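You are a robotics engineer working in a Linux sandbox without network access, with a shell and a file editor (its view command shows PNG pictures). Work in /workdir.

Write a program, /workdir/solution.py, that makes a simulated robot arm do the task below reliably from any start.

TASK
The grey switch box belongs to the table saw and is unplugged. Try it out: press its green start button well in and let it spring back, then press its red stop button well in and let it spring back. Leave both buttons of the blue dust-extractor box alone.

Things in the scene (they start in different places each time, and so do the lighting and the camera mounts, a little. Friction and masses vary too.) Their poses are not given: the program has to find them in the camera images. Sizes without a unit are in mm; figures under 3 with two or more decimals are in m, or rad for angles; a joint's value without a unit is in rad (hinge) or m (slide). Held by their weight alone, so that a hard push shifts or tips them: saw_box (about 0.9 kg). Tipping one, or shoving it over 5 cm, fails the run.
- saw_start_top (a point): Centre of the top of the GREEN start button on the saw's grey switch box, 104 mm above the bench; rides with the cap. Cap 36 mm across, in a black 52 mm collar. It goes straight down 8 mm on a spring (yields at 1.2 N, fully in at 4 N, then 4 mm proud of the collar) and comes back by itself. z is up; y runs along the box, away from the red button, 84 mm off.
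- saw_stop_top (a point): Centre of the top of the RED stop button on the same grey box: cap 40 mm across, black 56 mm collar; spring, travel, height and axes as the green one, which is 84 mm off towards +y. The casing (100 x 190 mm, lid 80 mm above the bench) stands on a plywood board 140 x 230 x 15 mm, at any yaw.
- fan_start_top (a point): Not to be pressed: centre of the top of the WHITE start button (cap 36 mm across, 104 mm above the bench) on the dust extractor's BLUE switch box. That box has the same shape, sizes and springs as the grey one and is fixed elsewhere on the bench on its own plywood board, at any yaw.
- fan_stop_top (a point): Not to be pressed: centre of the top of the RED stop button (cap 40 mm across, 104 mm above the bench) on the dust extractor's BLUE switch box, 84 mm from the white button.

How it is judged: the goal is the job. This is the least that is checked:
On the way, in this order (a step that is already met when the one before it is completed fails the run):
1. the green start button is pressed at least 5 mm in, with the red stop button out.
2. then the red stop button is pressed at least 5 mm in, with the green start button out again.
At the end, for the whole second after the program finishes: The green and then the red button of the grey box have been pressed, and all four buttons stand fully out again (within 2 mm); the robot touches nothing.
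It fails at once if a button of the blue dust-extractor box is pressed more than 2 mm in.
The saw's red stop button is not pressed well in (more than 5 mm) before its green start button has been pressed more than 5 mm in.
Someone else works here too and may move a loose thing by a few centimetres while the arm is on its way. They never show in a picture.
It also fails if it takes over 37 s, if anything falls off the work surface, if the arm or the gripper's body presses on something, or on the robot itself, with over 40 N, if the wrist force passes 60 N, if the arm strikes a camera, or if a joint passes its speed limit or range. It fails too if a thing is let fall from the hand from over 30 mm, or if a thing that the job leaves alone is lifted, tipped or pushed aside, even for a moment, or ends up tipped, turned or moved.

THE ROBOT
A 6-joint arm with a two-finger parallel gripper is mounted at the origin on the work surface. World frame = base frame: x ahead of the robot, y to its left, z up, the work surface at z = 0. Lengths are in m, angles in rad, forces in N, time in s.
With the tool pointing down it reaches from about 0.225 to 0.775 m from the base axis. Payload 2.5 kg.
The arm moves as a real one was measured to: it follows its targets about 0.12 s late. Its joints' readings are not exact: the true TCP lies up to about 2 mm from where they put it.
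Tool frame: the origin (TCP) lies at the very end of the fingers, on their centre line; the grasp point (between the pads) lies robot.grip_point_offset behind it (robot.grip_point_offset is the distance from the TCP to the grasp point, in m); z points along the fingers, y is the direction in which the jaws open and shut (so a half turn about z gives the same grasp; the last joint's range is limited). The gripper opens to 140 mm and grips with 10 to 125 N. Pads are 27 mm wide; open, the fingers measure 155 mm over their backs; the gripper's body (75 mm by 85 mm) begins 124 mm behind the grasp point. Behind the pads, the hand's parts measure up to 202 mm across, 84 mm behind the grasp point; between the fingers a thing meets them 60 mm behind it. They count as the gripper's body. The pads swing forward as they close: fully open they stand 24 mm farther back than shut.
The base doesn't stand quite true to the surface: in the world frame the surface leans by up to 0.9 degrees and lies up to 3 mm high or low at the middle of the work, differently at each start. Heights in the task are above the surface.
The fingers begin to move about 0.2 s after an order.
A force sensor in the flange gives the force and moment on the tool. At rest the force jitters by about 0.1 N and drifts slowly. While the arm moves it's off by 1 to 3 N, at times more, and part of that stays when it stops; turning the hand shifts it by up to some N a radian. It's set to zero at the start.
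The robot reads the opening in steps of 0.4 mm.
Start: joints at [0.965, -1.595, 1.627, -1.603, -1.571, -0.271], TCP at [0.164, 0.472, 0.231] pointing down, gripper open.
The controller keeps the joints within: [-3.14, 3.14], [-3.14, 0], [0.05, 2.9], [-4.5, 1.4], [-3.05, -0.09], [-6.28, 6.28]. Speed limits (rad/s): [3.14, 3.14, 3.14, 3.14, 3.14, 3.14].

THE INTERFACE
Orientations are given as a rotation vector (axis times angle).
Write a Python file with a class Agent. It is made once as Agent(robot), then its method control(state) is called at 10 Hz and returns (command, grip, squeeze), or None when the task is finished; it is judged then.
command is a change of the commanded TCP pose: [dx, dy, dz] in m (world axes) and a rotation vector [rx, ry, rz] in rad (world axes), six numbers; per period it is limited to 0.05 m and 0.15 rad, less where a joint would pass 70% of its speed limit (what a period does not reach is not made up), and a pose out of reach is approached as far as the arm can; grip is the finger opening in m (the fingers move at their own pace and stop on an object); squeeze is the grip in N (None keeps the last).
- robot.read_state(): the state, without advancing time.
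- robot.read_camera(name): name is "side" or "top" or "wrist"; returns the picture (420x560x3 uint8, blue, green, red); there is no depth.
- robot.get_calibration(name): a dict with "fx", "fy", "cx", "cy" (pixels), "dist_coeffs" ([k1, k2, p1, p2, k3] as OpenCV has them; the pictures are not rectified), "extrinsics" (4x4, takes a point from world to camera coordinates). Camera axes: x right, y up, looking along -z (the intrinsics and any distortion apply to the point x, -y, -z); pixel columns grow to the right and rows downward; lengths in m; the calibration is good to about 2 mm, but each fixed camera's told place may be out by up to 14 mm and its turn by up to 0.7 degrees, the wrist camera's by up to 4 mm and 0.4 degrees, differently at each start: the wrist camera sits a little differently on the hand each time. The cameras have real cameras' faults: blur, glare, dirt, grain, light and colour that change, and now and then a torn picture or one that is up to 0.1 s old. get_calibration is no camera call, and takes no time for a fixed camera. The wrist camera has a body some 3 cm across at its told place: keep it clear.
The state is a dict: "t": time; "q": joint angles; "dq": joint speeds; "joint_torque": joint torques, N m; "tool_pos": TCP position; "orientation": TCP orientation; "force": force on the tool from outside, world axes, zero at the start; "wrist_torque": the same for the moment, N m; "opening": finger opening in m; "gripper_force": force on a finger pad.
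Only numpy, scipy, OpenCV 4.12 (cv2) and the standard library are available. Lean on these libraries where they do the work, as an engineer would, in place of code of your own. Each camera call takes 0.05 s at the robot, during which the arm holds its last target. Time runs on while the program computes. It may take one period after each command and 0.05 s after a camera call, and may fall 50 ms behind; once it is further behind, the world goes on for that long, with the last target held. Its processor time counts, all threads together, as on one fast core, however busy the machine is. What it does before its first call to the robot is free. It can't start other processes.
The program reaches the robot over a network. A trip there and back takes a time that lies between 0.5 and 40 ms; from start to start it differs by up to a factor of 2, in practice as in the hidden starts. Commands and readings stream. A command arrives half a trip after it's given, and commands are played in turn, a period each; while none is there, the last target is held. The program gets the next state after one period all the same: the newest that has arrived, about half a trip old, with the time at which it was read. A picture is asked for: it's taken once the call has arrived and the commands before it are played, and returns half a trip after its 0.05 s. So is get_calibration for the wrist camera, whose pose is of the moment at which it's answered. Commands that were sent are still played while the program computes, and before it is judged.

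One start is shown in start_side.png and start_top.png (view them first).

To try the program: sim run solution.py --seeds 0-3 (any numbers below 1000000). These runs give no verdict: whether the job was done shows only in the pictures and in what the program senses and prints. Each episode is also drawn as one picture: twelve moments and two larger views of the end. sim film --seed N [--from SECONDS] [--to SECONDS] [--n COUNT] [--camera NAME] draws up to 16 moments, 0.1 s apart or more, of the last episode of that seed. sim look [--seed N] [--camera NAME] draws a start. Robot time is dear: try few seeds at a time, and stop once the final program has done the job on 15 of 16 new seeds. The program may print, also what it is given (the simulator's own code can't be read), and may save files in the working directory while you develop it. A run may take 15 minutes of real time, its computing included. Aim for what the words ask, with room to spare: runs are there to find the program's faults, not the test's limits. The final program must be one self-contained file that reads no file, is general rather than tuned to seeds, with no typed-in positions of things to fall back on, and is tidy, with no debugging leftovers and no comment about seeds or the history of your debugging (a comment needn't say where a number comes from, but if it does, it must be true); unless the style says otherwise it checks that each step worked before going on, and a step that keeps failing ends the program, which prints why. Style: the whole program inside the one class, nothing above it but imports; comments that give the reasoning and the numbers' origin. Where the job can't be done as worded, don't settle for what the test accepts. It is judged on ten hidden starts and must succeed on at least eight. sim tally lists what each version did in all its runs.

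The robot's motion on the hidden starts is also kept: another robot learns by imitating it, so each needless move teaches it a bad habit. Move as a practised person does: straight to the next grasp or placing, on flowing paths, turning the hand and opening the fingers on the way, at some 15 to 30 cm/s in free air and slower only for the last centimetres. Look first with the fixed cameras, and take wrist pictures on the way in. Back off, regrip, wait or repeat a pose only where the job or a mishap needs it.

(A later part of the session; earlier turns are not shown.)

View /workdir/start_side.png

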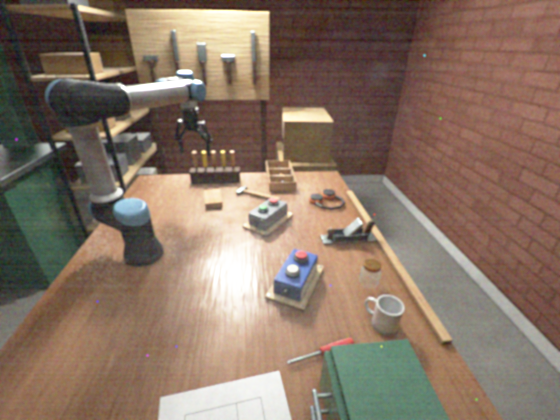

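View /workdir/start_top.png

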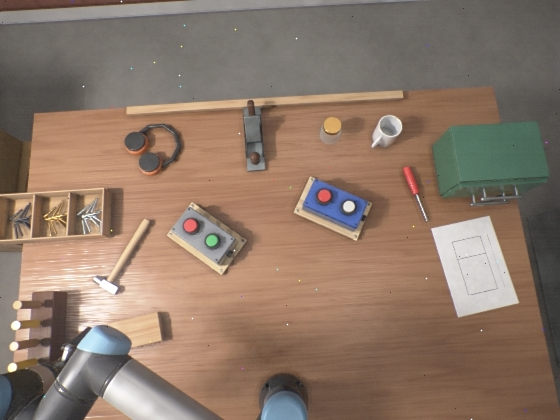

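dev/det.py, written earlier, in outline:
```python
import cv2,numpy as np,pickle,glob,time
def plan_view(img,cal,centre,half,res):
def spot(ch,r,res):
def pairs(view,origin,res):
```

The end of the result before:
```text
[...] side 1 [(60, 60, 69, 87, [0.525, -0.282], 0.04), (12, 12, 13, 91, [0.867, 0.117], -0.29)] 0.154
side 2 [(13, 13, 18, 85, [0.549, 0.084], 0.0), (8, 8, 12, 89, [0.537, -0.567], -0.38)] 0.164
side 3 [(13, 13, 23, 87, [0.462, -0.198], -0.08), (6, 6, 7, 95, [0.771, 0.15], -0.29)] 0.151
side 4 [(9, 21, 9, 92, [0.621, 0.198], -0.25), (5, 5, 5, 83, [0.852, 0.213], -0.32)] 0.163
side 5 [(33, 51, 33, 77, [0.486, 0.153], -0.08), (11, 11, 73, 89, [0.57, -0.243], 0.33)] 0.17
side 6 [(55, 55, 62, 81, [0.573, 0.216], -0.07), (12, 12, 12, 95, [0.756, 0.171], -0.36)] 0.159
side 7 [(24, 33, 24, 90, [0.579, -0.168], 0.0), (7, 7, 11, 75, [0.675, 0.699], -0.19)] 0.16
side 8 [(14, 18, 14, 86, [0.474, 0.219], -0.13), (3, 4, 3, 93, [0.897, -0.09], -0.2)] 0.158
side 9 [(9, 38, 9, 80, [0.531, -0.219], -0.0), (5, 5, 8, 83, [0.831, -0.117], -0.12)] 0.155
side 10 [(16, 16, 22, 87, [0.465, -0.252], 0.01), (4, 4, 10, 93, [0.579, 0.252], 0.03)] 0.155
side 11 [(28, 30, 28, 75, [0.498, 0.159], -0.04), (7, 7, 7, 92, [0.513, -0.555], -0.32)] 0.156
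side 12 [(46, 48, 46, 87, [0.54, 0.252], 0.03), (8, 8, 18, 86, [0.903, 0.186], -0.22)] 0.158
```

```bash
cd /workdir; cat > dev/v1.py <<'E'
import pickle, time
from scipy.spatial.transform import Rotation
from scipy.interpolate import BPoly
UP=np.array([0,0,1.])
class Agent:
    def __init__(s, robot):
        s.r=robot; s.job=s._job(); s.log=[]; s.pics=[]; s.phase='go'
    def control(s, st):
        s.st=st
        c=next(s.job,None)
        s.log.append((s.phase,st,s.pos.copy()))
        if c is None:
            k=int(time.time()*1000)%100000000
            pickle.dump((s.log,s.pics),open(f'/workdir/dev/run_{k}.pkl','wb')); print('saved',k)
        return c
    def go(s,p,yaw=0):
        d=p-s.pos; s.pos=p.copy()
        return np.r_[d,0,0,yaw],0.,40.
    def look(s,cam,c,half,res):
        im=s.r.read_camera(cam); st=s.r.read_state(); cal=s.r.get_calibration(cam)
        s.pics.append((cam,im,cal,s.st,st,s.r.read_state(),c.copy()))
        v,o=plan_view(im,cal,np.r_[c[:2],0.1],half,res)
        ch=v[...,1]-v[...,2]
        g=spot(ch,.018,res); r=spot(-ch,.02,res)
        _,sg,_,pg=cv2.minMaxLoc(g)
        y,x=np.indices(g.shape); m=(abs(np.hypot(x-pg[0],y-pg[1])*res-.084)<.012).astype(np.uint8)
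        _,sr,_,pr=cv2.minMaxLoc(r,m)
        caps=np.array([np.r_[o+np.array(p)*res,.104] for p in (pg,pr)])
        print(cam,round(s.st['t'],2),(s.st['tool_pos']*1000).round(),round(sg),round(sr),(caps[:,:2]*1000).round().tolist())
        if min(sg,sr)>12: s.caps=caps
    def path(s,ctrl,v0,v1):
        P=BPoly(np.array(ctrl)[:,None],[0,1])(np.linspace(0,1,200))
        L=np.r_[0,np.cumsum(np.linalg.norm(np.diff(P,axis=0),axis=1))]
        v=np.minimum(.26,np.minimum(np.sqrt(v0**2+2*.5*L),v1+2.*(L[-1]-L)))
        t=np.r_[0,np.cumsum(np.diff(L)*2/(v[1:]+v[:-1]))]
        T=np.linspace(0,t[-1],int(np.ceil(t[-1]/.1))+1)[1:]
        return np.array([np.interp(T,t,P[:,i]) for i in range(3)]).T
    def _job(s):
        s.pos=np.array(s.st['tool_pos'])
        s.look('top',np.array([.5,0,.1]),.45,.003)
        g,r=s.caps
        a0=np.arctan2(s.pos[1],s.pos[0]); a=np.arctan2(g[1],g[0]); b=np.arctan2(*(r-g)[1::-1])
        rel=(b-a+np.pi)%(2*np.pi)-np.pi
        a+=rel-np.clip(rel,-1.7,1.7)
        for i in (0,1):
            s.phase='go'
            c0=s.caps[i].copy(); end=c0+.012*UP
            lead=(end-s.pos)*[.4,.4,0] if i==0 else .05*UP
            W=s.path([s.pos,s.pos+lead,end+UP*(.14 if i==0 else .035),end],.02,.02)
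            Y=np.linspace(0,1.3,len(W)+1).clip(0,1); Y=np.diff(Y*Y*(3-2*Y))*(a-a0)*(i==0)
            off=np.zeros(3)
            for k,w in enumerate(W):
                if (len(W)-k)%3==1 and np.linalg.norm(w-end)<.4: s.look('wrist',s.caps.mean(0),.14,.0015)
                off+=.4*(s.caps[i]-c0-off)
                yield s.go(w+off,Y[k])
            s.phase='press'
            f0=s.st['force'][2]
            while s.st['force'][2]-f0<6 and s.pos[2]>.082:
                yield s.go(s.pos-.0015*UP)
        s.phase='up'
        for k in range(8): yield s.go(s.pos+.002*UP)
        for k in range(8): yield s.go(s.pos+.006*UP)
E
(sed '/^if __name__/,$d' dev/det.py; cat dev/v1.py) > dev/try.py; sim run dev/try.py --seeds 0-2
```

```text
seed 0: ran (11.28 s, 0.07 s of it while the program computed)
  peaks (forces smoothed over 0.04 s; joint_speed as a share of its limit): {'wrist_N': 23.37, 'joint_speed': 0.21}
  printed:
    top 0.0 [164. 472. 231.] 65 86 [[653.0, 225.0], [587.0, 165.0]]
    wrist 1.02 [290. 409. 233.] 3 -1 [[488.0, 334.0], [574.0, 334.0]]
    wrist 1.39 [359. 374. 233.] 46 58 [[640.0, 206.0], [574.0, 159.0]]
    wrist 1.76 [420. 329. 231.] 19 2 [[558.0, 109.0], [500.0, 43.0]]
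    wrist 2.12 [483. 288. 224.] 75 101 [[649.0, 211.0], [586.0, 157.0]]
    wrist 2.49 [554. 255. 210.] 54 82 [[653.0, 217.0], [588.0, 161.0]]
    wrist 2.87 [615. 232. 183.] 57 85 [[648.0, 222.0], [585.0, 166.0]]
    wrist 3.23 [640. 224. 155.] 38 86 [[642.0, 224.0], [580.0, 169.0]]
    wrist 3.6 [643. 224. 134.] 33 85 [[640.0, 223.0], [578.0, 168.0]]
    wrist 3.97 [641. 224. 122.] 28 76 [[640.0, 224.0], [577.0, 169.0]]
    wrist 5.53 [640. 224. 103.] 20 4 [[651.0, 57.0], [684.0, 145.0]]
    wrist 5.9 [625. 211. 130.] 46 75 [[636.0, 223.0], [570.0, 163.0]]
    wrist 6.27 [594. 184. 139.] 40 62 [[636.0, 223.0], [574.0, 165.0]]
    wrist 6.64 [579. 170. 131.] 25 59 [[640.0, 226.0], [576.0, 164.0]]
    wrist 7.01 [576. 165. 121.] 22 49 [[641.0, 226.0], [580.0, 165.0]]
    saved 14462436
seed 1: ran (12.85 s, 0.07 s of it while the program computed)
  peaks (forces smoothed over 0.04 s; joint_speed as a share of its limit): {'wrist_N': 33.67, 'joint_speed': 0.24}
  printed:
    top 0.0 [164. 472. 231.] 69 103 [[515.0, -243.0], [515.0, -159.0]]
    wrist 1.93 [330. 136. 232.] 1 5 [[490.0, -131.0], [546.0, -62.0]]
    wrist 2.3 [364.  66. 230.] 4 7 [[538.0, -140.0], [572.0, -62.0]]
    wrist 2.67 [398.  -3. 225.] 46 103 [[522.0, -268.0], [528.0, -189.0]]
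    wrist 3.05 [436. -87. 217.] 56 103 [[528.0, -274.0], [532.0, -190.0]]
    wrist 3.42 [ 476. -167.  203.] 54 97 [[530.0, -269.0], [533.0, -187.0]]
    wrist 3.79 [ 508. -227.  179.] 52 91 [[529.0, -264.0], [530.0, -180.0]]
    wrist 4.17 [ 522. -253.  154.] 51 98 [[529.0, -263.0], [531.0, -180.0]]
    wrist 4.53 [ 528. -261.  134.] 25 98 [[527.0, -257.0], [526.0, -172.0]]
    wrist 4.91 [ 528. -259.  122.] 18 95 [[528.0, -257.0], [525.0, -170.0]]
    wrist 6.78 [ 527. -257.   98.] 11 92 [[526.0, -257.0], [523.0, -167.0]]
    wrist 7.15 [ 527. -237.  127.] 52 91 [[522.0, -248.0], [523.0, -161.0]]
    wrist 7.53 [ 525. -194.  137.] 56 60 [[524.0, -249.0], [529.0, -164.0]]
    wrist 7.9 [ 527. -172.  131.] 54 56 [[526.0, -251.0], [529.0, -169.0]]
    wrist 8.27 [ 529. -167.  122.] 54 53 [[525.0, -257.0], [528.0, -174.0]]
    saved 14463839
seed 2: ran (11.49 s, 0.07 s of it while the program computed)
  peaks (forces smoothed over 0.04 s; joint_speed as a share of its limit): {'wrist_N': 29.6, 'joint_speed': 0.17}
  printed:
    top 0.0 [164. 472. 231.] 53 85 [[560.0, 165.0], [494.0, 222.0]]
    wrist 0.83 [237. 417. 232.] 21 0 [[388.0, 54.0], [396.0, 135.0]]
    wrist 1.2 [298. 369. 233.] 11 75 [[544.0, 159.0], [490.0, 207.0]]
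    wrist 1.57 [359. 322. 232.] 63 109 [[556.0, 152.0], [492.0, 206.0]]
    wrist 1.93 [417. 267. 226.] 68 111 [[557.0, 150.0], [494.0, 204.0]]
    wrist 2.3 [476. 215. 213.] 68 110 [[559.0, 153.0], [494.0, 206.0]]
    wrist 2.67 [527. 176. 185.] 61 87 [[553.0, 158.0], [489.0, 211.0]]
    wrist 3.03 [547. 162. 156.] 42 92 [[553.0, 162.0], [485.0, 214.0]]
    wrist 3.4 [552. 161. 134.] 26 90 [[552.0, 163.0], [483.0, 215.0]]
    wrist 3.77 [552. 162. 122.] 19 93 [[552.0, 165.0], [481.0, 216.0]]
    wrist 5.54 [552. 164. 100.] 11 91 [[554.0, 168.0], [477.0, 217.0]]
    wrist 5.91 [535. 176. 128.] 53 92 [[540.0, 165.0], [473.0, 220.0]]
    wrist 6.28 [500. 201. 138.] 65 65 [[543.0, 164.0], [478.0, 221.0]]
    wrist 6.65 [484. 216. 131.] 62 56 [[547.0, 163.0], [482.0, 217.0]]
    wrist 7.02 [481. 218. 122.] 66 49 [[547.0, 161.0], [486.0, 217.0]]
    saved 14462140
seed 0 drawn, picture: /workdir/pics/film_5_0.png
seed 1 drawn, picture: /workdir/pics/film_5_1.png
seed 2 drawn, picture: /workdir/pics/film_5_2.png
3 run
```

```bash
cd /workdir; ls dev/run_*; cat > dev/show.py <<'E'
import pickle,cv2,numpy as np
np.set_printoptions(precision=2,suppress=True,linewidth=150)
rows=[]
for k in (14462436,14463839,14462140):
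    log,pics=pickle.load(open(f'dev/run_{k}.pkl','rb'))
    rows.append(np.vstack([pics[i][1] for i in (-10,-8,-6,-3,-1)]))
    print(k)
    for ph,st,p in log:
        if k!=14462140 and st['tool_pos'][2]<.14: print(ph,round(st['t'],2),'cmd',round(p[2]*1000,1),'z',round(st['tool_pos'][2]*1000,1),st['force'],st['opening'],round(st['gripper_force'],1))
cv2.imwrite('dev/m.png',np.hstack(rows))
E
python3 dev/show.py
```

View /workdir/dev/m.png

View /workdir/pics/film_5_1.png

```text
dev/run_14462140.pkl
dev/run_14462436.pkl
dev/run_14463839.pkl
14462436
go 3.5 cmd 128.0 z 139.6 [ 3.33 -7.14 -0.11] 0.0 0.0
go 3.6 cmd 124.1 z 134.0 [ 2.87 -7.83 -0.84] 0.0 0.0
go 3.77 cmd 120.9 z 128.0 [ 3.45 -7.9   0.17] 0.0 0.0
go 3.87 cmd 118.2 z 124.9 [ 3.3  -7.89 -0.11] 0.0 0.0
go 3.97 cmd 116.0 z 121.7 [ 2.97 -7.67 -0.26] 0.0 0.0
press 4.13 cmd 114.5 z 118.2 [ 3.6  -8.32  0.38] 0.0 0.0
press 4.23 cmd 113.0 z 116.5 [ 3.74 -7.92  0.11] 0.0 0.0
press 4.33 cmd 111.5 z 114.9 [ 3.16 -7.69 -0.34] 0.0 0.0
press 4.43 cmd 110.0 z 113.4 [ 3.11 -7.46 -0.32] 0.0 0.0
press 4.53 cmd 108.5 z 111.8 [ 3.38 -7.7  -0.01] 0.0 0.0
press 4.63 cmd 107.0 z 110.3 [ 3.17 -7.59  0.14] 0.0 0.0
press 4.73 cmd 105.5 z 108.9 [ 2.96 -7.89  1.53] -0.0 0.6
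press 4.83 cmd 104.0 z 107.5 [ 2.66 -7.83  1.66] -0.0 0.9
press 4.93 cmd 102.5 z 106.0 [ 2.7  -7.23  2.06] -0.0 1.1
press 5.03 cmd 101.0 z 104.6 [ 2.3  -7.8   2.61] -0.0 1.4
press 5.13 cmd 99.5 z 103.1 [ 1.65 -8.01  3.05] -0.0 1.6
press 5.23 cmd 98.0 z 101.7 [ 1.87 -8.11  4.26] -0.0 1.9
go 5.33 cmd 102.3 z 100.8 [-3.98 -8.75 18.28] 0.0 9.1
go 5.43 cmd 111.0 z 100.9 [-4.11 -8.96 17.2 ] 0.0 8.6
go 5.53 cmd 122.7 z 102.9 [ 5.36 -6.76  1.98] 0.0 1.6
go 5.7 cmd 133.1 z 111.6 [ 3.87 -7.62 -1.6 ] 0.0 0.0
go 5.8 cmd 138.0 z 120.3 [ 4.16 -7.   -0.64] 0.0 0.0
go 5.9 cmd 139.4 z 130.1 [ 3.38 -8.75  1.1 ] 0.0 0.0
go 6.07 cmd 138.7 z 137.7 [ 4.5  -6.27  0.16] 0.0 0.0
go 6.17 cmd 136.7 z 138.8 [ 3.31 -7.81  0.63] 0.0 0.0
go 6.27 cmd 133.8 z 138.7 [ 2.54 -8.19 -0.19] 0.0 0.0
go 6.44 cmd 130.5 z 136.7 [ 3.38 -7.28 -0.04] 0.0 0.0
go 6.54 cmd 127.0 z 134.3 [ 3.06 -7.97  0.07] 0.0 0.0
go 6.64 cmd 123.7 z 131.2 [ 3.46 -7.68  0.28] 0.0 0.0
go 6.81 cmd 120.7 z 127.0 [ 3.11 -7.74  0.03] 0.0 0.0
go 6.91 cmd 118.1 z 124.4 [ 2.87 -7.17  0.66] 0.0 0.0
go 7.01 cmd 116.0 z 121.4 [ 3.1  -7.99 -0.06] 0.0 0.0
press 7.17 cmd 114.5 z 118.2 [ 2.93 -7.18  0.43] 0.0 0.0
press 7.28 cmd 113.0 z 116.5 [ 3.77 -7.57 -0.36] 0.0 0.0
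press 7.38 cmd 111.5 z 114.9 [ 3.77 -7.84 -0.  ] 0.0 0.0
press 7.47 cmd 110.0 z 113.3 [ 3.75 -7.9  -0.28] 0.0 0.0
press 7.58 cmd 108.5 z 111.8 [ 3.81 -7.38 -0.15] 0.0 0.0
press 7.67 cmd 107.0 z 110.4 [ 3.45 -7.38 -0.01] 0.0 0.0
press 7.78 cmd 105.5 z 108.9 [ 3.71 -7.15 -0.07] 0.0 0.0
press 7.88 cmd 104.0 z 107.4 [ 3.29 -7.23  1.7 ] -0.0 0.7
press 7.97 cmd 102.5 z 106.0 [ 2.49 -7.84  2.02] -0.0 1.0
press 8.07 cmd 101.0 z 104.5 [ 2.9  -7.04  2.61] -0.0 1.2
press 8.18 cmd 99.5 z 103.0 [ 2.25 -7.26  3.24] -0.0 1.5
press 8.28 cmd 98.0 z 101.6 [ 1.99 -7.54  3.87] -0.0 1.8
up 8.38 cmd 100.0 z 100.3 [-2.19 -8.1  14.83] 0.0 7.3
up 8.47 cmd 102.0 z 100.1 [-5.54 -8.58 21.18] 0.0 10.3
up 8.57 cmd 104.0 z 100.7 [ 0.94 -8.04  4.17] -0.0 2.0
up 8.68 cmd 106.0 z 101.9 [ 1.75 -7.92  3.04] -0.0 1.7
up 8.78 cmd 108.0 z 103.8 [ 2.92 -7.74  2.25] -0.0 1.3
up 8.88 cmd 110.0 z 105.7 [ 2.23 -7.67  1.23] -0.0 1.0
up 8.97 cmd 112.0 z 107.6 [ 2.56 -8.62  1.26] -0.0 0.7
up 9.07 cmd 114.0 z 109.6 [ 2.9 -8.4 -0.3] -0.0 0.0
up 9.18 cmd 120.0 z 111.6 [ 3.26 -7.78 -0.14] -0.0 0.0
up 9.28 cmd 126.0 z 114.0 [ 3.28 -7.58 -0.08] -0.0 0.0
up 9.38 cmd 132.0 z 118.9 [ 3.56 -7.65 -0.56] -0.0 0.0
up 9.47 cmd 138.0 z 124.7 [ 3.81 -8.32 -0.33] -0.0 0.0
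up 9.57 cmd 144.0 z 130.6 [ 3.23 -7.75 -0.41] -0.0 0.0
up 9.68 cmd 150.0 z 136.6 [ 3.42 -8.74  0.23] -0.0 0.0
14463839
go 4.43 cmd 128.1 z 139.7 [-4.33  0.09  0.23] 0.0 0.0
go 4.53 cmd 124.1 z 134.2 [-4.12  0.57 -0.05] 0.0 0.0
go 4.71 cmd 120.9 z 128.0 [-3.97 -0.14  0.2 ] 0.0 0.0
go 4.81 cmd 118.2 z 124.9 [-4.03  0.65  0.63] 0.0 0.0
go 4.91 cmd 116.0 z 121.7 [-4.5   0.19  0.18] 0.0 0.0
press 5.08 cmd 114.5 z 118.2 [-4.52  0.68  0.53] 0.0 0.0
press 5.18 cmd 113.0 z 116.5 [-4.31  0.8   0.97] 0.0 0.0
press 5.28 cmd 111.5 z 114.9 [-4.34  0.77  0.1 ] 0.0 0.0
press 5.38 cmd 110.0 z 113.4 [-4.43  0.46  0.5 ] 0.0 0.0
press 5.48 cmd 108.5 z 111.8 [-4.45  0.57  0.38] 0.0 0.0
press 5.58 cmd 107.0 z 110.3 [-4.43  0.44  0.48] 0.0 0.0
press 5.68 cmd 105.5 z 108.8 [-4.6   0.58  0.24] 0.0 0.0
press 5.78 cmd 104.0 z 107.4 [-4.24  0.18  0.29] 0.0 0.0
press 5.88 cmd 102.5 z 105.8 [-4.65  0.47  0.13] 0.0 0.0
press 5.98 cmd 101.0 z 104.4 [-5.85  0.49  1.55] -0.0 0.6
press 6.08 cmd 99.5 z 102.9 [-4.7   0.65  2.44] 0.0 0.9
press 6.18 cmd 98.0 z 101.5 [-5.66  0.91  2.52] 0.0 1.1
press 6.28 cmd 96.5 z 100.0 [-6.18  1.33  2.66] 0.0 1.4
press 6.38 cmd 95.0 z 98.5 [-6.55  1.27  3.38] 0.0 1.6
press 6.48 cmd 93.5 z 97.0 [-5.86  1.28  3.7 ] 0.0 1.9
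go 6.58 cmd 97.9 z 96.3 [-12.68   6.15  24.43] 0.0 12.0
go 6.68 cmd 106.8 z 96.3 [-13.55   6.24  23.86] 0.0 11.8
go 6.78 cmd 118.8 z 98.4 [-4.98 -1.88  2.08] 0.0 1.6
go 6.95 cmd 129.7 z 107.5 [-4.88  0.15 -0.94] 0.0 0.0
go 7.05 cmd 135.3 z 116.5 [-3.44 -0.86 -1.08] 0.0 0.0
go 7.15 cmd 137.4 z 126.6 [-4.34  1.13  0.39] 0.0 0.0
go 7.33 cmd 137.4 z 135.0 [-4.67 -1.48  0.23] 0.0 0.0
go 7.42 cmd 135.9 z 136.7 [-4.73 -0.01  0.11] 0.0 0.0
go 7.53 cmd 133.5 z 137.1 [-4.98  0.06  0.11] 0.0 0.0
go 7.7 cmd 130.5 z 135.9 [-4.26 -0.38  0.51] 0.0 0.0
go 7.8 cmd 127.1 z 133.9 [-4.62  0.07  1.1 ] 0.0 0.0
go 7.9 cmd 123.8 z 131.1 [-4.36  0.23  0.24] 0.0 0.0
go 8.07 cmd 120.8 z 127.1 [-4.67  1.01  0.68] 0.0 0.0
go 8.17 cmd 118.2 z 124.5 [-3.89  0.44  0.4 ] 0.0 0.0
go 8.27 cmd 116.0 z 121.5 [-4.91  0.46 -0.01] 0.0 0.0
press 8.44 cmd 114.5 z 118.2 [-4.58  0.85  0.16] 0.0 0.0
press 8.54 cmd 113.0 z 116.5 [-4.6   0.58  0.05] 0.0 0.0
press 8.64 cmd 111.5 z 114.9 [-4.74  0.54  0.39] 0.0 0.0
press 8.74 cmd 110.0 z 113.3 [-4.21  0.4   0.16] 0.0 0.0
press 8.84 cmd 108.5 z 111.8 [-4.35  0.3   0.75] 0.0 0.0
press 8.94 cmd 107.0 z 110.4 [-4.75  0.38  0.18] 0.0 0.0
press 9.04 cmd 105.5 z 108.8 [-4.22  0.33 -0.16] 0.0 0.0
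press 9.14 cmd 104.0 z 107.4 [-4.19  0.27  0.63] 0.0 0.0
press 9.24 cmd 102.5 z 105.8 [-4.12  0.64  0.44] 0.0 0.0
press 9.34 cmd 101.0 z 104.4 [-5.04  0.81  1.66] 0.0 0.6
press 9.44 cmd 99.5 z 102.9 [-5.23  0.67  2.09] 0.0 0.8
press 9.54 cmd 98.0 z 101.5 [-5.2   1.19  2.55] 0.0 1.1
press 9.64 cmd 96.5 z 100.0 [-5.54  0.9   3.21] 0.0 1.4
press 9.74 cmd 95.0 z 98.5 [-5.73  1.17  4.42] 0.0 1.6
press 9.84 cmd 93.5 z 97.0 [-6.52  1.05  4.46] 0.0 1.9
up 9.94 cmd 95.5 z 96.2 [-14.09   5.17  24.04] 0.0 11.9
up 10.04 cmd 97.5 z 96.0 [-16.94   6.41  31.12] 0.0 15.5
up 10.14 cmd 99.5 z 96.5 [-10.31   2.77  12.56] 0.0 6.1
up 10.24 cmd 101.5 z 97.4 [-6.18  0.95  3.57] 0.0 1.8
up 10.34 cmd 103.5 z 99.2 [-5.55  0.84  2.84] 0.0 1.4
up 10.44 cmd 105.5 z 101.2 [-5.28  0.98  2.77] 0.0 1.1
up 10.54 cmd 107.5 z 103.2 [-5.24  1.01  1.03] 0.0 0.8
up 10.64 cmd 109.5 z 105.1 [-4.07  0.2  -0.44] 0.0 0.0
up 10.74 cmd 115.5 z 107.1 [-3.8   0.28 -0.28] 0.0 0.0
up 10.84 cmd 121.5 z 109.5 [-4.19  0.84 -0.56] 0.0 0.0
up 10.94 cmd 127.5 z 114.3 [-4.17  0.88 -0.12] 0.0 0.0
up 11.04 cmd 133.5 z 120.2 [-4.58  0.29 -0.2 ] 0.0 0.0
up 11.14 cmd 139.5 z 126.1 [-4.14  0.29 -0.81] 0.0 0.0
up 11.24 cmd 145.5 z 132.1 [-4.49  0.63 -0.48] 0.0 0.0
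up 11.34 cmd 151.5 z 138.2 [-4.3   1.29 -0.1 ] 0.0 0.0
14462140
```

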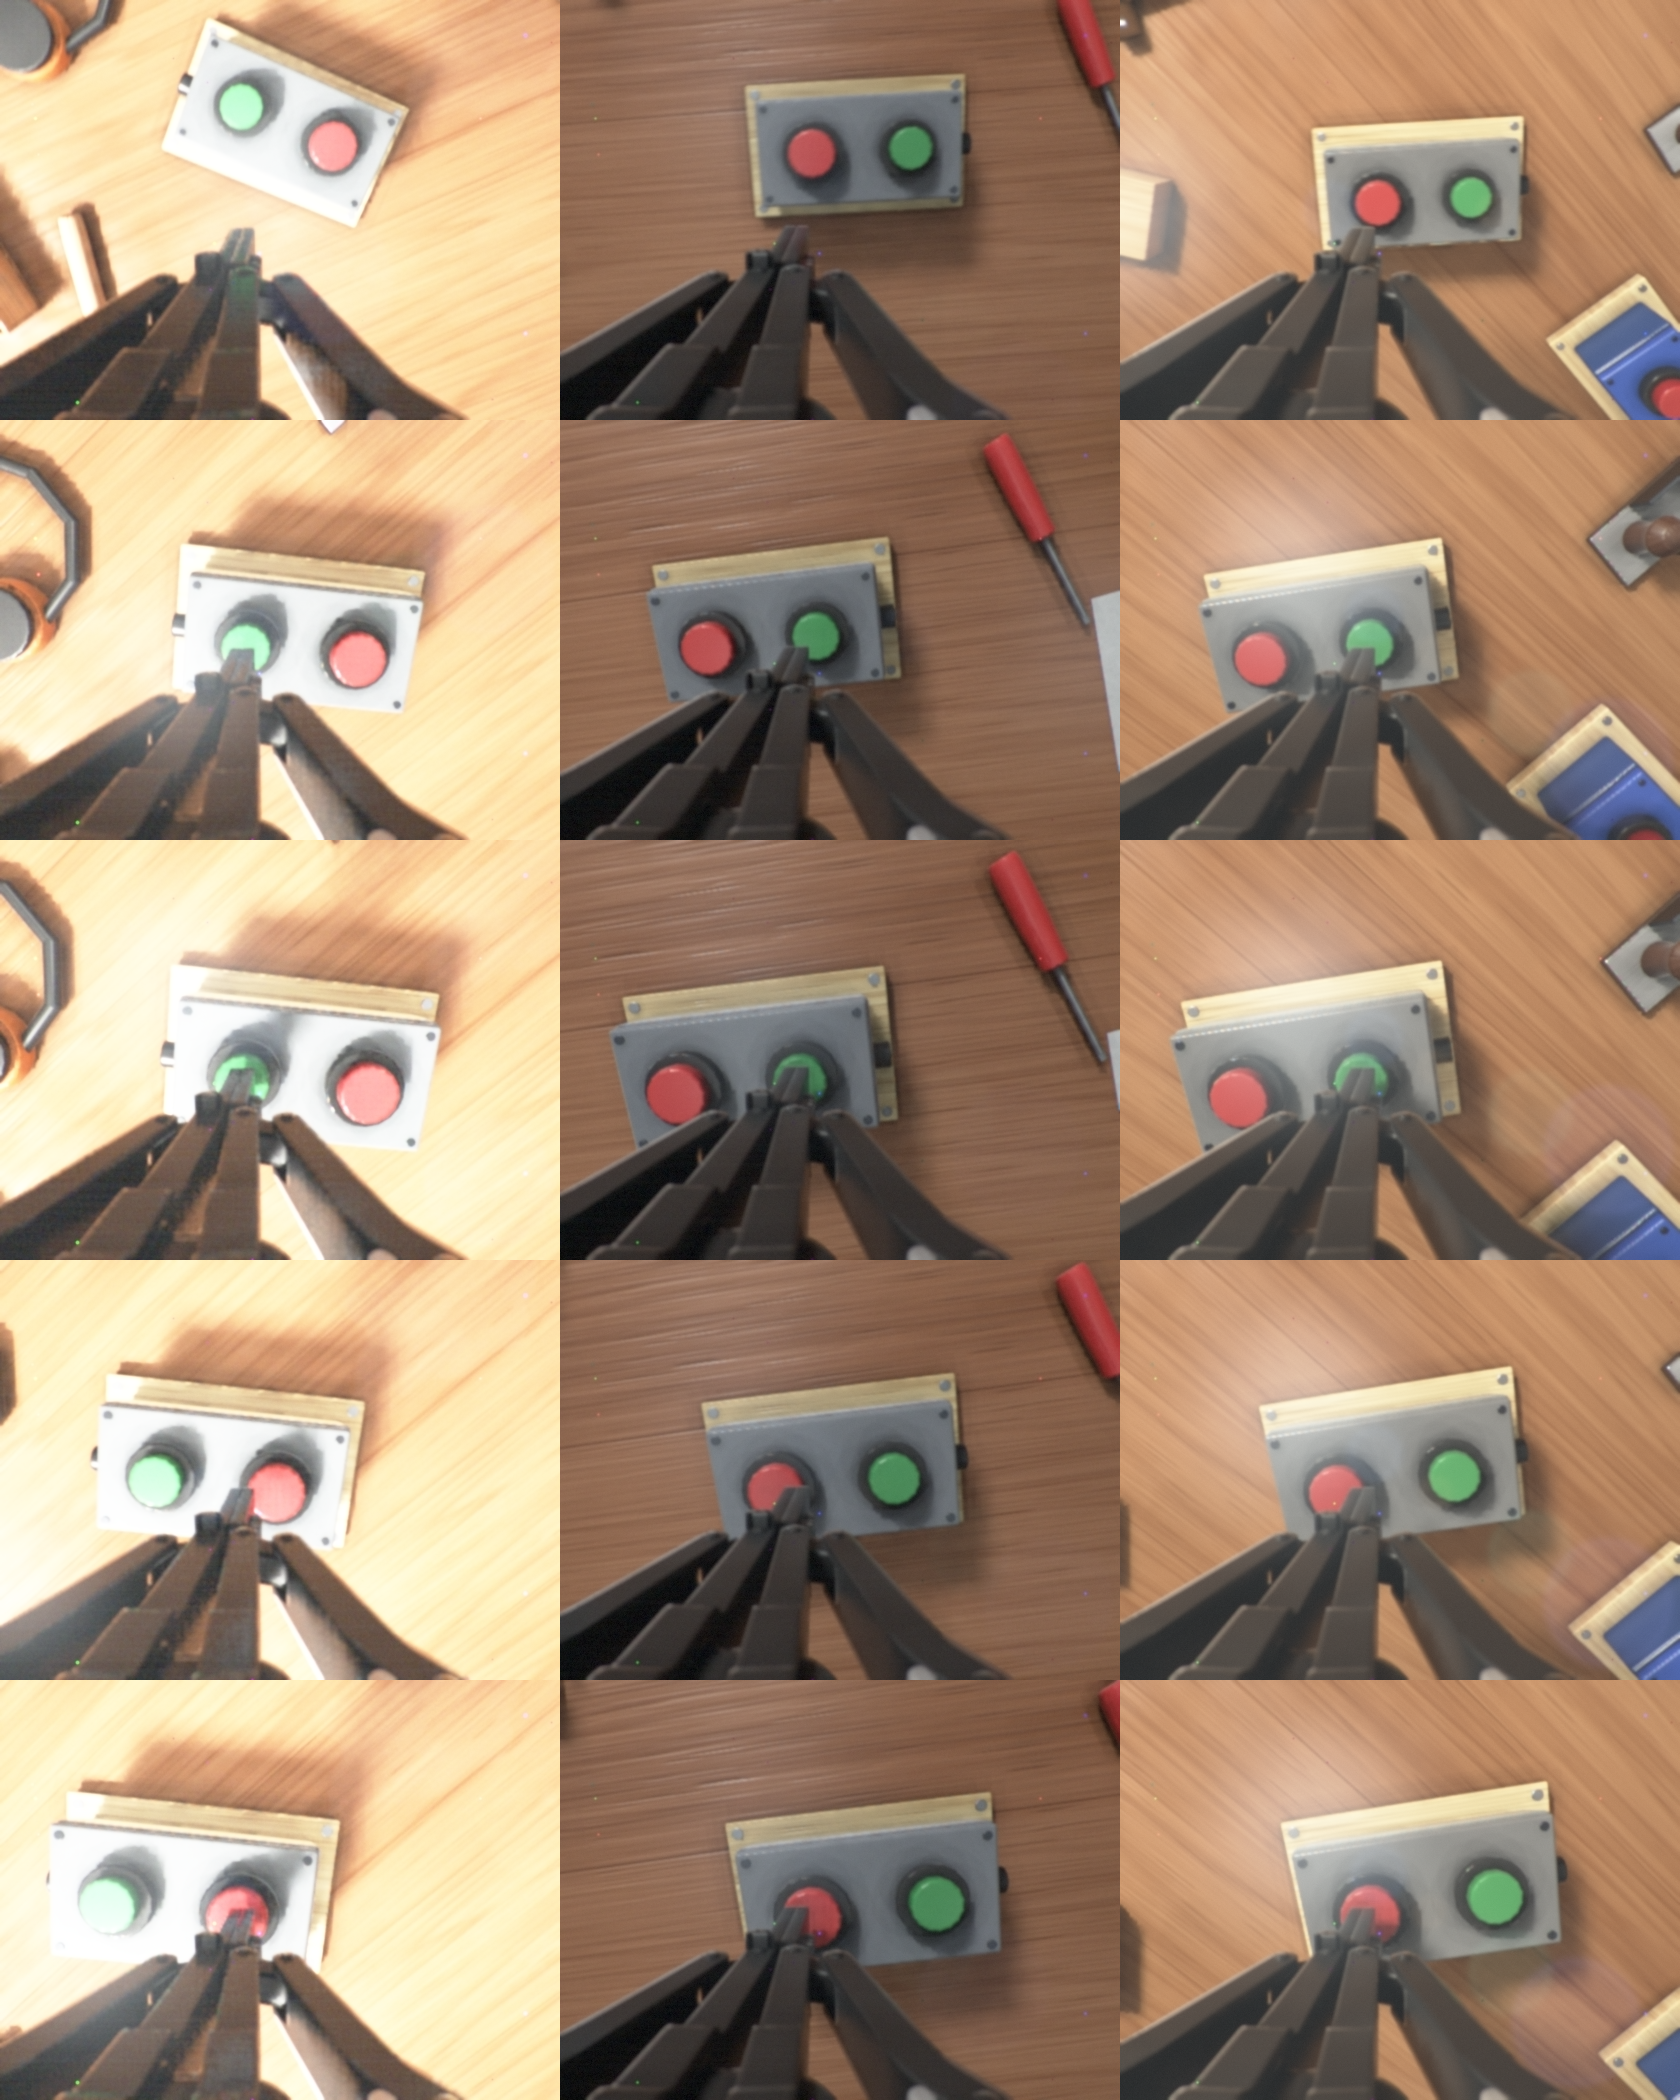

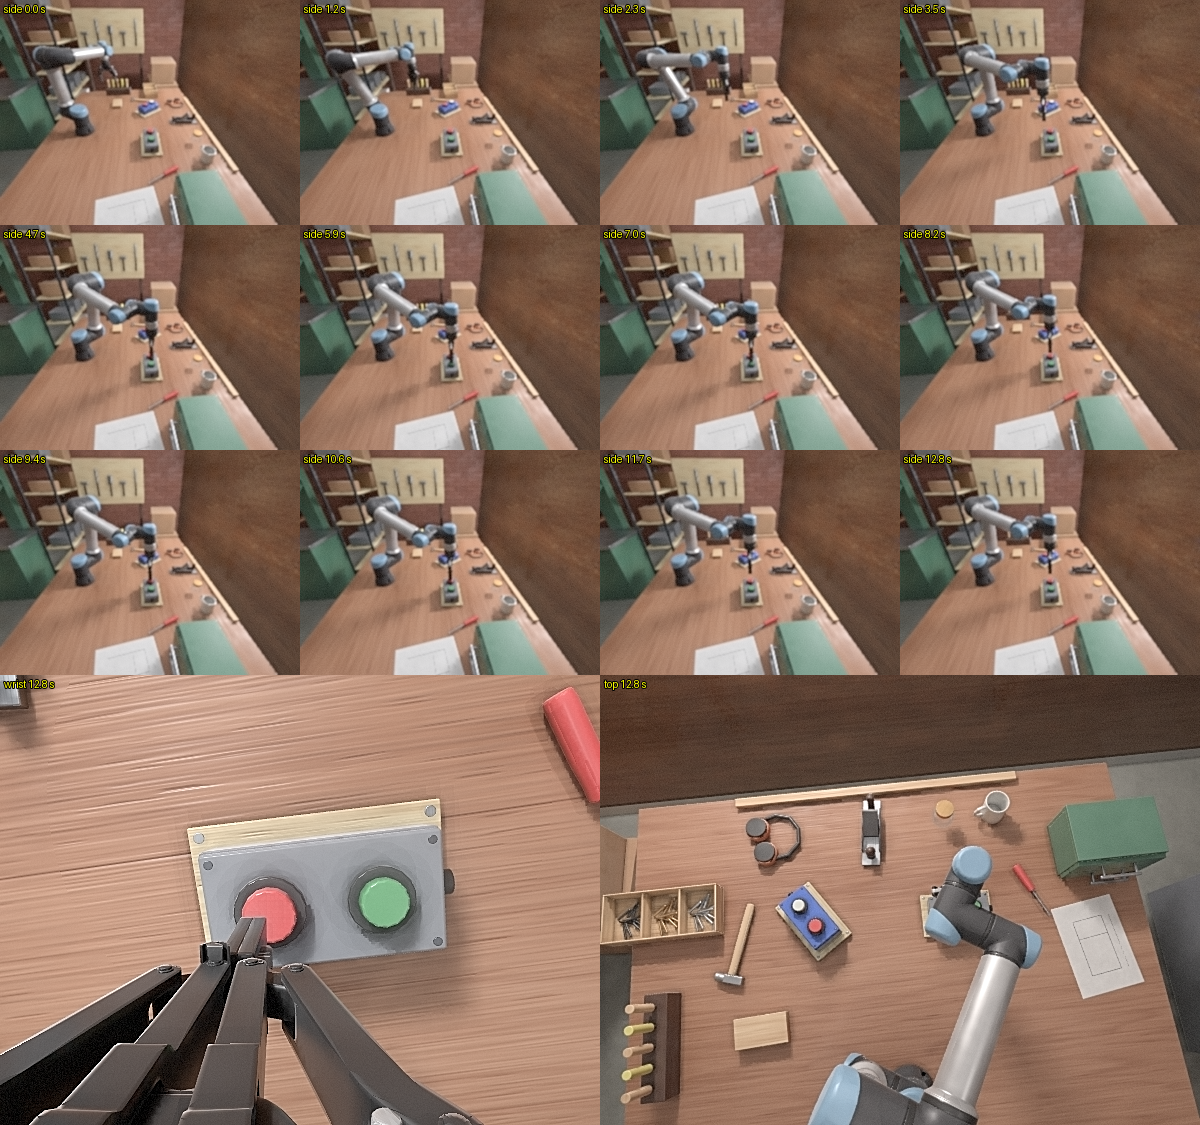

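```bash
cd /workdir; cat > dev/lag.py <<'E'
import sys; sys.path.insert(0,'dev')
from det import *
from scipy.spatial.transform import Rotation as R
def pose(st):
    T=np.eye(4); T[:3,:3]=R.from_rotvec(st['orientation']).as_matrix(); T[:3,3]=st['tool_pos']; return T
def spot2(ch,r,res):
    m=int(np.ceil((r+0.012)/res)); y,x=np.mgrid[-m:m+1,-m:m+1]*res
    d=np.hypot(x,y)
    a=((d<r)&(d>r-.004)); b=((d>r)&(d<r+.004))
    return cv2.filter2D(ch,-1,(a/a.sum()-b/b.sum()).astype(np.float32))
c0=pickle.load(open(sorted(glob.glob('dev/cap_*.pkl'))[0],'rb'))
HE=np.array(c0['wrist_c']['extrinsics'])@pose(c0['st']); print(np.linalg.inv(HE).round(4))
for k in (14462436,14463839,14462140):
    log,pics=pickle.load(open(f'dev/run_{k}.pkl','rb')); print(k)
    c=pics[-1][-1]
    for cam,im,cal,s0,s1,s2,_ in pics[1:]:
        out=[]
        for E in (cal['extrinsics'],HE@np.linalg.inv(pose(s0))):
            v,o=plan_view(im,dict(cal,extrinsics=E),np.r_[c[:2],.104],.1,.001)
            ch=v[...,1]-v[...,2]
            for f in ((spot2,) if E is cal['extrinsics'] else (spot,spot2)):
                out.append([(int(m[1]),*((o+np.array(m[3])*.001)*1000).round().astype(int).tolist()) for m in (cv2.minMaxLoc(f(ch,.018,.001)),cv2.minMaxLoc(f(-ch,.02,.001)))])
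        print('%.3f %.3f %.3f'%(s0['t'],s1['t']-s0['t'],s2['t']-s0['t']),*out,sep=' | ')
E
python3 dev/lag.py
```

```text
[[ 5.000e-04  9.787e-01  2.053e-01  6.840e-02]
 [ 1.000e+00 -6.000e-04  2.000e-04  2.410e-02]
 [ 3.000e-04  2.053e-01 -9.787e-01 -2.249e-01]
 [ 0.000e+00  0.000e+00  0.000e+00  1.000e+00]]
14462436
1.025 0.067 0.067 | [(6, 530, 256), (11, 525, 295)] | [(0, 587, 290), (10, 508, 295)] | [(3, 526, 276), (4, 512, 282)]
1.392 0.058 0.067 | [(24, 629, 212), (39, 577, 154)] | [(44, 634, 232), (57, 572, 182)] | [(24, 624, 237), (39, 577, 176)]
1.758 0.067 0.067 | [(20, 566, 115), (53, 579, 153)] | [(15, 558, 129), (111, 578, 171)] | [(21, 568, 134), (52, 578, 173)]
2.125 0.058 0.067 | [(48, 648, 211), (56, 585, 156)] | [(73, 638, 228), (102, 579, 170)] | [(49, 638, 228), (54, 579, 168)]
2.492 0.067 0.075 | [(38, 652, 217), (51, 589, 162)] | [(53, 640, 228), (82, 577, 169)] | [(36, 639, 228), (47, 578, 169)]
2.867 0.058 0.067 | [(42, 647, 223), (50, 586, 166)] | [(56, 639, 227), (85, 577, 168)] | [(39, 639, 228), (45, 578, 168)]
3.233 0.058 0.067 | [(29, 641, 226), (52, 581, 168)] | [(37, 640, 224), (86, 578, 168)] | [(29, 639, 227), (46, 578, 167)]
3.600 0.067 0.067 | [(29, 639, 227), (51, 579, 168)] | [(32, 640, 223), (85, 578, 168)] | [(29, 639, 227), (47, 578, 167)]
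3.967 0.058 0.067 | [(28, 639, 227), (44, 579, 167)] | [(27, 641, 224), (76, 579, 168)] | [(28, 639, 227), (42, 578, 167)]
5.533 0.067 0.067 | [(20, 639, 226), (40, 577, 166)] | [(18, 643, 220), (80, 579, 168)] | [(20, 640, 226), (44, 579, 167)]
5.900 0.058 0.067 | [(29, 636, 223), (41, 572, 162)] | [(43, 643, 227), (75, 580, 168)] | [(29, 642, 228), (45, 579, 168)]
6.267 0.067 0.075 | [(29, 635, 223), (52, 574, 164)] | [(39, 641, 227), (62, 579, 169)] | [(29, 640, 228), (51, 579, 168)]
6.642 0.058 0.067 | [(18, 638, 226), (49, 578, 167)] | [(24, 640, 226), (58, 579, 166)] | [(18, 640, 228), (48, 579, 169)]
7.008 0.058 0.067 | [(18, 708, 159), (47, 579, 168)] | [(22, 640, 225), (47, 581, 165)] | [(17, 708, 159), (46, 579, 169)]
14463839
1.933 0.058 0.067 | [(2, 447, -180), (5, 428, -149)] | [(0, 491, -110), (0, 439, -110)] | [(3, 449, -163), (7, 428, -133)]
2.300 0.067 0.075 | [(16, 532, -207), (31, 523, -183)] | [(1, 492, -188), (71, 524, -161)] | [(16, 538, -185), (31, 525, -163)]
2.675 0.067 0.075 | [(23, 522, -264), (59, 528, -189)] | [(44, 524, -246), (102, 526, -167)] | [(23, 524, -246), (59, 527, -169)]
3.050 0.058 0.067 | [(35, 529, -272), (63, 532, -189)] | [(55, 525, -253), (102, 526, -169)] | [(35, 525, -253), (62, 526, -169)]
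3.417 0.067 0.075 | [(37, 531, -269), (61, 533, -186)] | [(53, 525, -253), (96, 526, -170)] | [(36, 525, -254), (61, 526, -169)]
3.792 0.067 0.075 | [(37, 530, -264), (59, 531, -181)] | [(51, 524, -254), (91, 525, -170)] | [(37, 524, -254), (59, 525, -170)]
4.167 0.058 0.067 | [(34, 530, -262), (64, 531, -182)] | [(50, 528, -260), (98, 529, -177)] | [(35, 528, -259), (65, 529, -177)]
4.533 0.067 0.075 | [(25, 526, -256), (65, 527, -173)] | [(24, 527, -257), (97, 526, -172)] | [(26, 525, -255), (64, 525, -171)]
4.908 0.067 0.075 | [(20, 526, -255), (64, 526, -172)] | [(17, 528, -258), (94, 526, -172)] | [(20, 526, -256), (64, 526, -171)]
6.783 0.058 0.067 | [(18, 526, -255), (57, 526, -168)] | [(10, 628, -110), (89, 526, -172)] | [(18, 559, -155), (57, 527, -171)]
7.150 0.067 0.075 | [(36, 524, -248), (60, 525, -162)] | [(50, 525, -257), (89, 527, -173)] | [(36, 525, -257), (61, 527, -173)]
7.525 0.067 0.075 | [(40, 525, -249), (40, 527, -166)] | [(54, 526, -256), (58, 529, -172)] | [(40, 526, -256), (40, 527, -173)]
7.900 0.058 0.067 | [(39, 527, -251), (46, 529, -168)] | [(53, 526, -253), (56, 529, -171)] | [(39, 526, -253), (46, 528, -170)]
8.267 0.058 0.075 | [(39, 526, -255), (39, 528, -172)] | [(53, 526, -255), (52, 529, -174)] | [(39, 526, -255), (39, 527, -172)]
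14462140
0.833 0.067 0.067 | [(17, 511, 206), (28, 488, 210)] | [(1, 449, 204), (67, 474, 224)] | [(17, 501, 221), (28, 478, 224)]
1.200 0.058 0.067 | [(12, 519, 230), (52, 492, 206)] | [(10, 532, 176), (97, 482, 220)] | [(12, 509, 243), (52, 482, 219)]
1.567 0.058 0.067 | [(34, 555, 154), (61, 492, 207)] | [(62, 546, 167), (109, 482, 219)] | [(34, 547, 165), (62, 482, 218)]
1.933 0.067 0.067 | [(39, 557, 151), (68, 493, 205)] | [(67, 547, 165), (111, 482, 217)] | [(39, 547, 165), (68, 482, 218)]
2.300 0.058 0.067 | [(43, 558, 154), (71, 495, 207)] | [(68, 546, 164), (110, 482, 216)] | [(43, 547, 164), (71, 482, 217)]
2.667 0.058 0.067 | [(40, 554, 158), (57, 491, 211)] | [(60, 547, 163), (87, 481, 216)] | [(41, 547, 162), (58, 482, 216)]
3.033 0.067 0.067 | [(28, 550, 161), (62, 487, 214)] | [(41, 550, 163), (92, 482, 216)] | [(29, 547, 162), (62, 482, 215)]
3.400 0.058 0.067 | [(24, 548, 162), (63, 484, 215)] | [(26, 414, 290), (90, 482, 216)] | [(25, 548, 162), (64, 482, 215)]
3.767 0.067 0.075 | [(21, 548, 162), (64, 484, 215)] | [(39, 414, 290), (91, 482, 215)] | [(21, 548, 162), (64, 482, 215)]
5.542 0.067 0.067 | [(16, 486, 252), (60, 480, 217)] | [(11, 556, 168), (87, 483, 215)] | [(17, 490, 251), (58, 483, 216)]
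5.908 0.058 0.067 | [(34, 541, 166), (61, 475, 220)] | [(50, 549, 162), (88, 484, 215)] | [(33, 549, 161), (60, 485, 215)]
6.275 0.067 0.075 | [(45, 543, 166), (38, 479, 219)] | [(63, 549, 162), (63, 485, 218)] | [(45, 548, 162), (38, 484, 215)]
6.650 0.067 0.067 | [(43, 546, 165), (48, 482, 217)] | [(61, 548, 162), (55, 485, 216)] | [(43, 548, 162), (48, 483, 216)]
7.017 0.058 0.067 | [(47, 548, 163), (41, 484, 216)] | [(65, 548, 163), (48, 485, 217)] | [(47, 548, 162), (41, 483, 216)]
```

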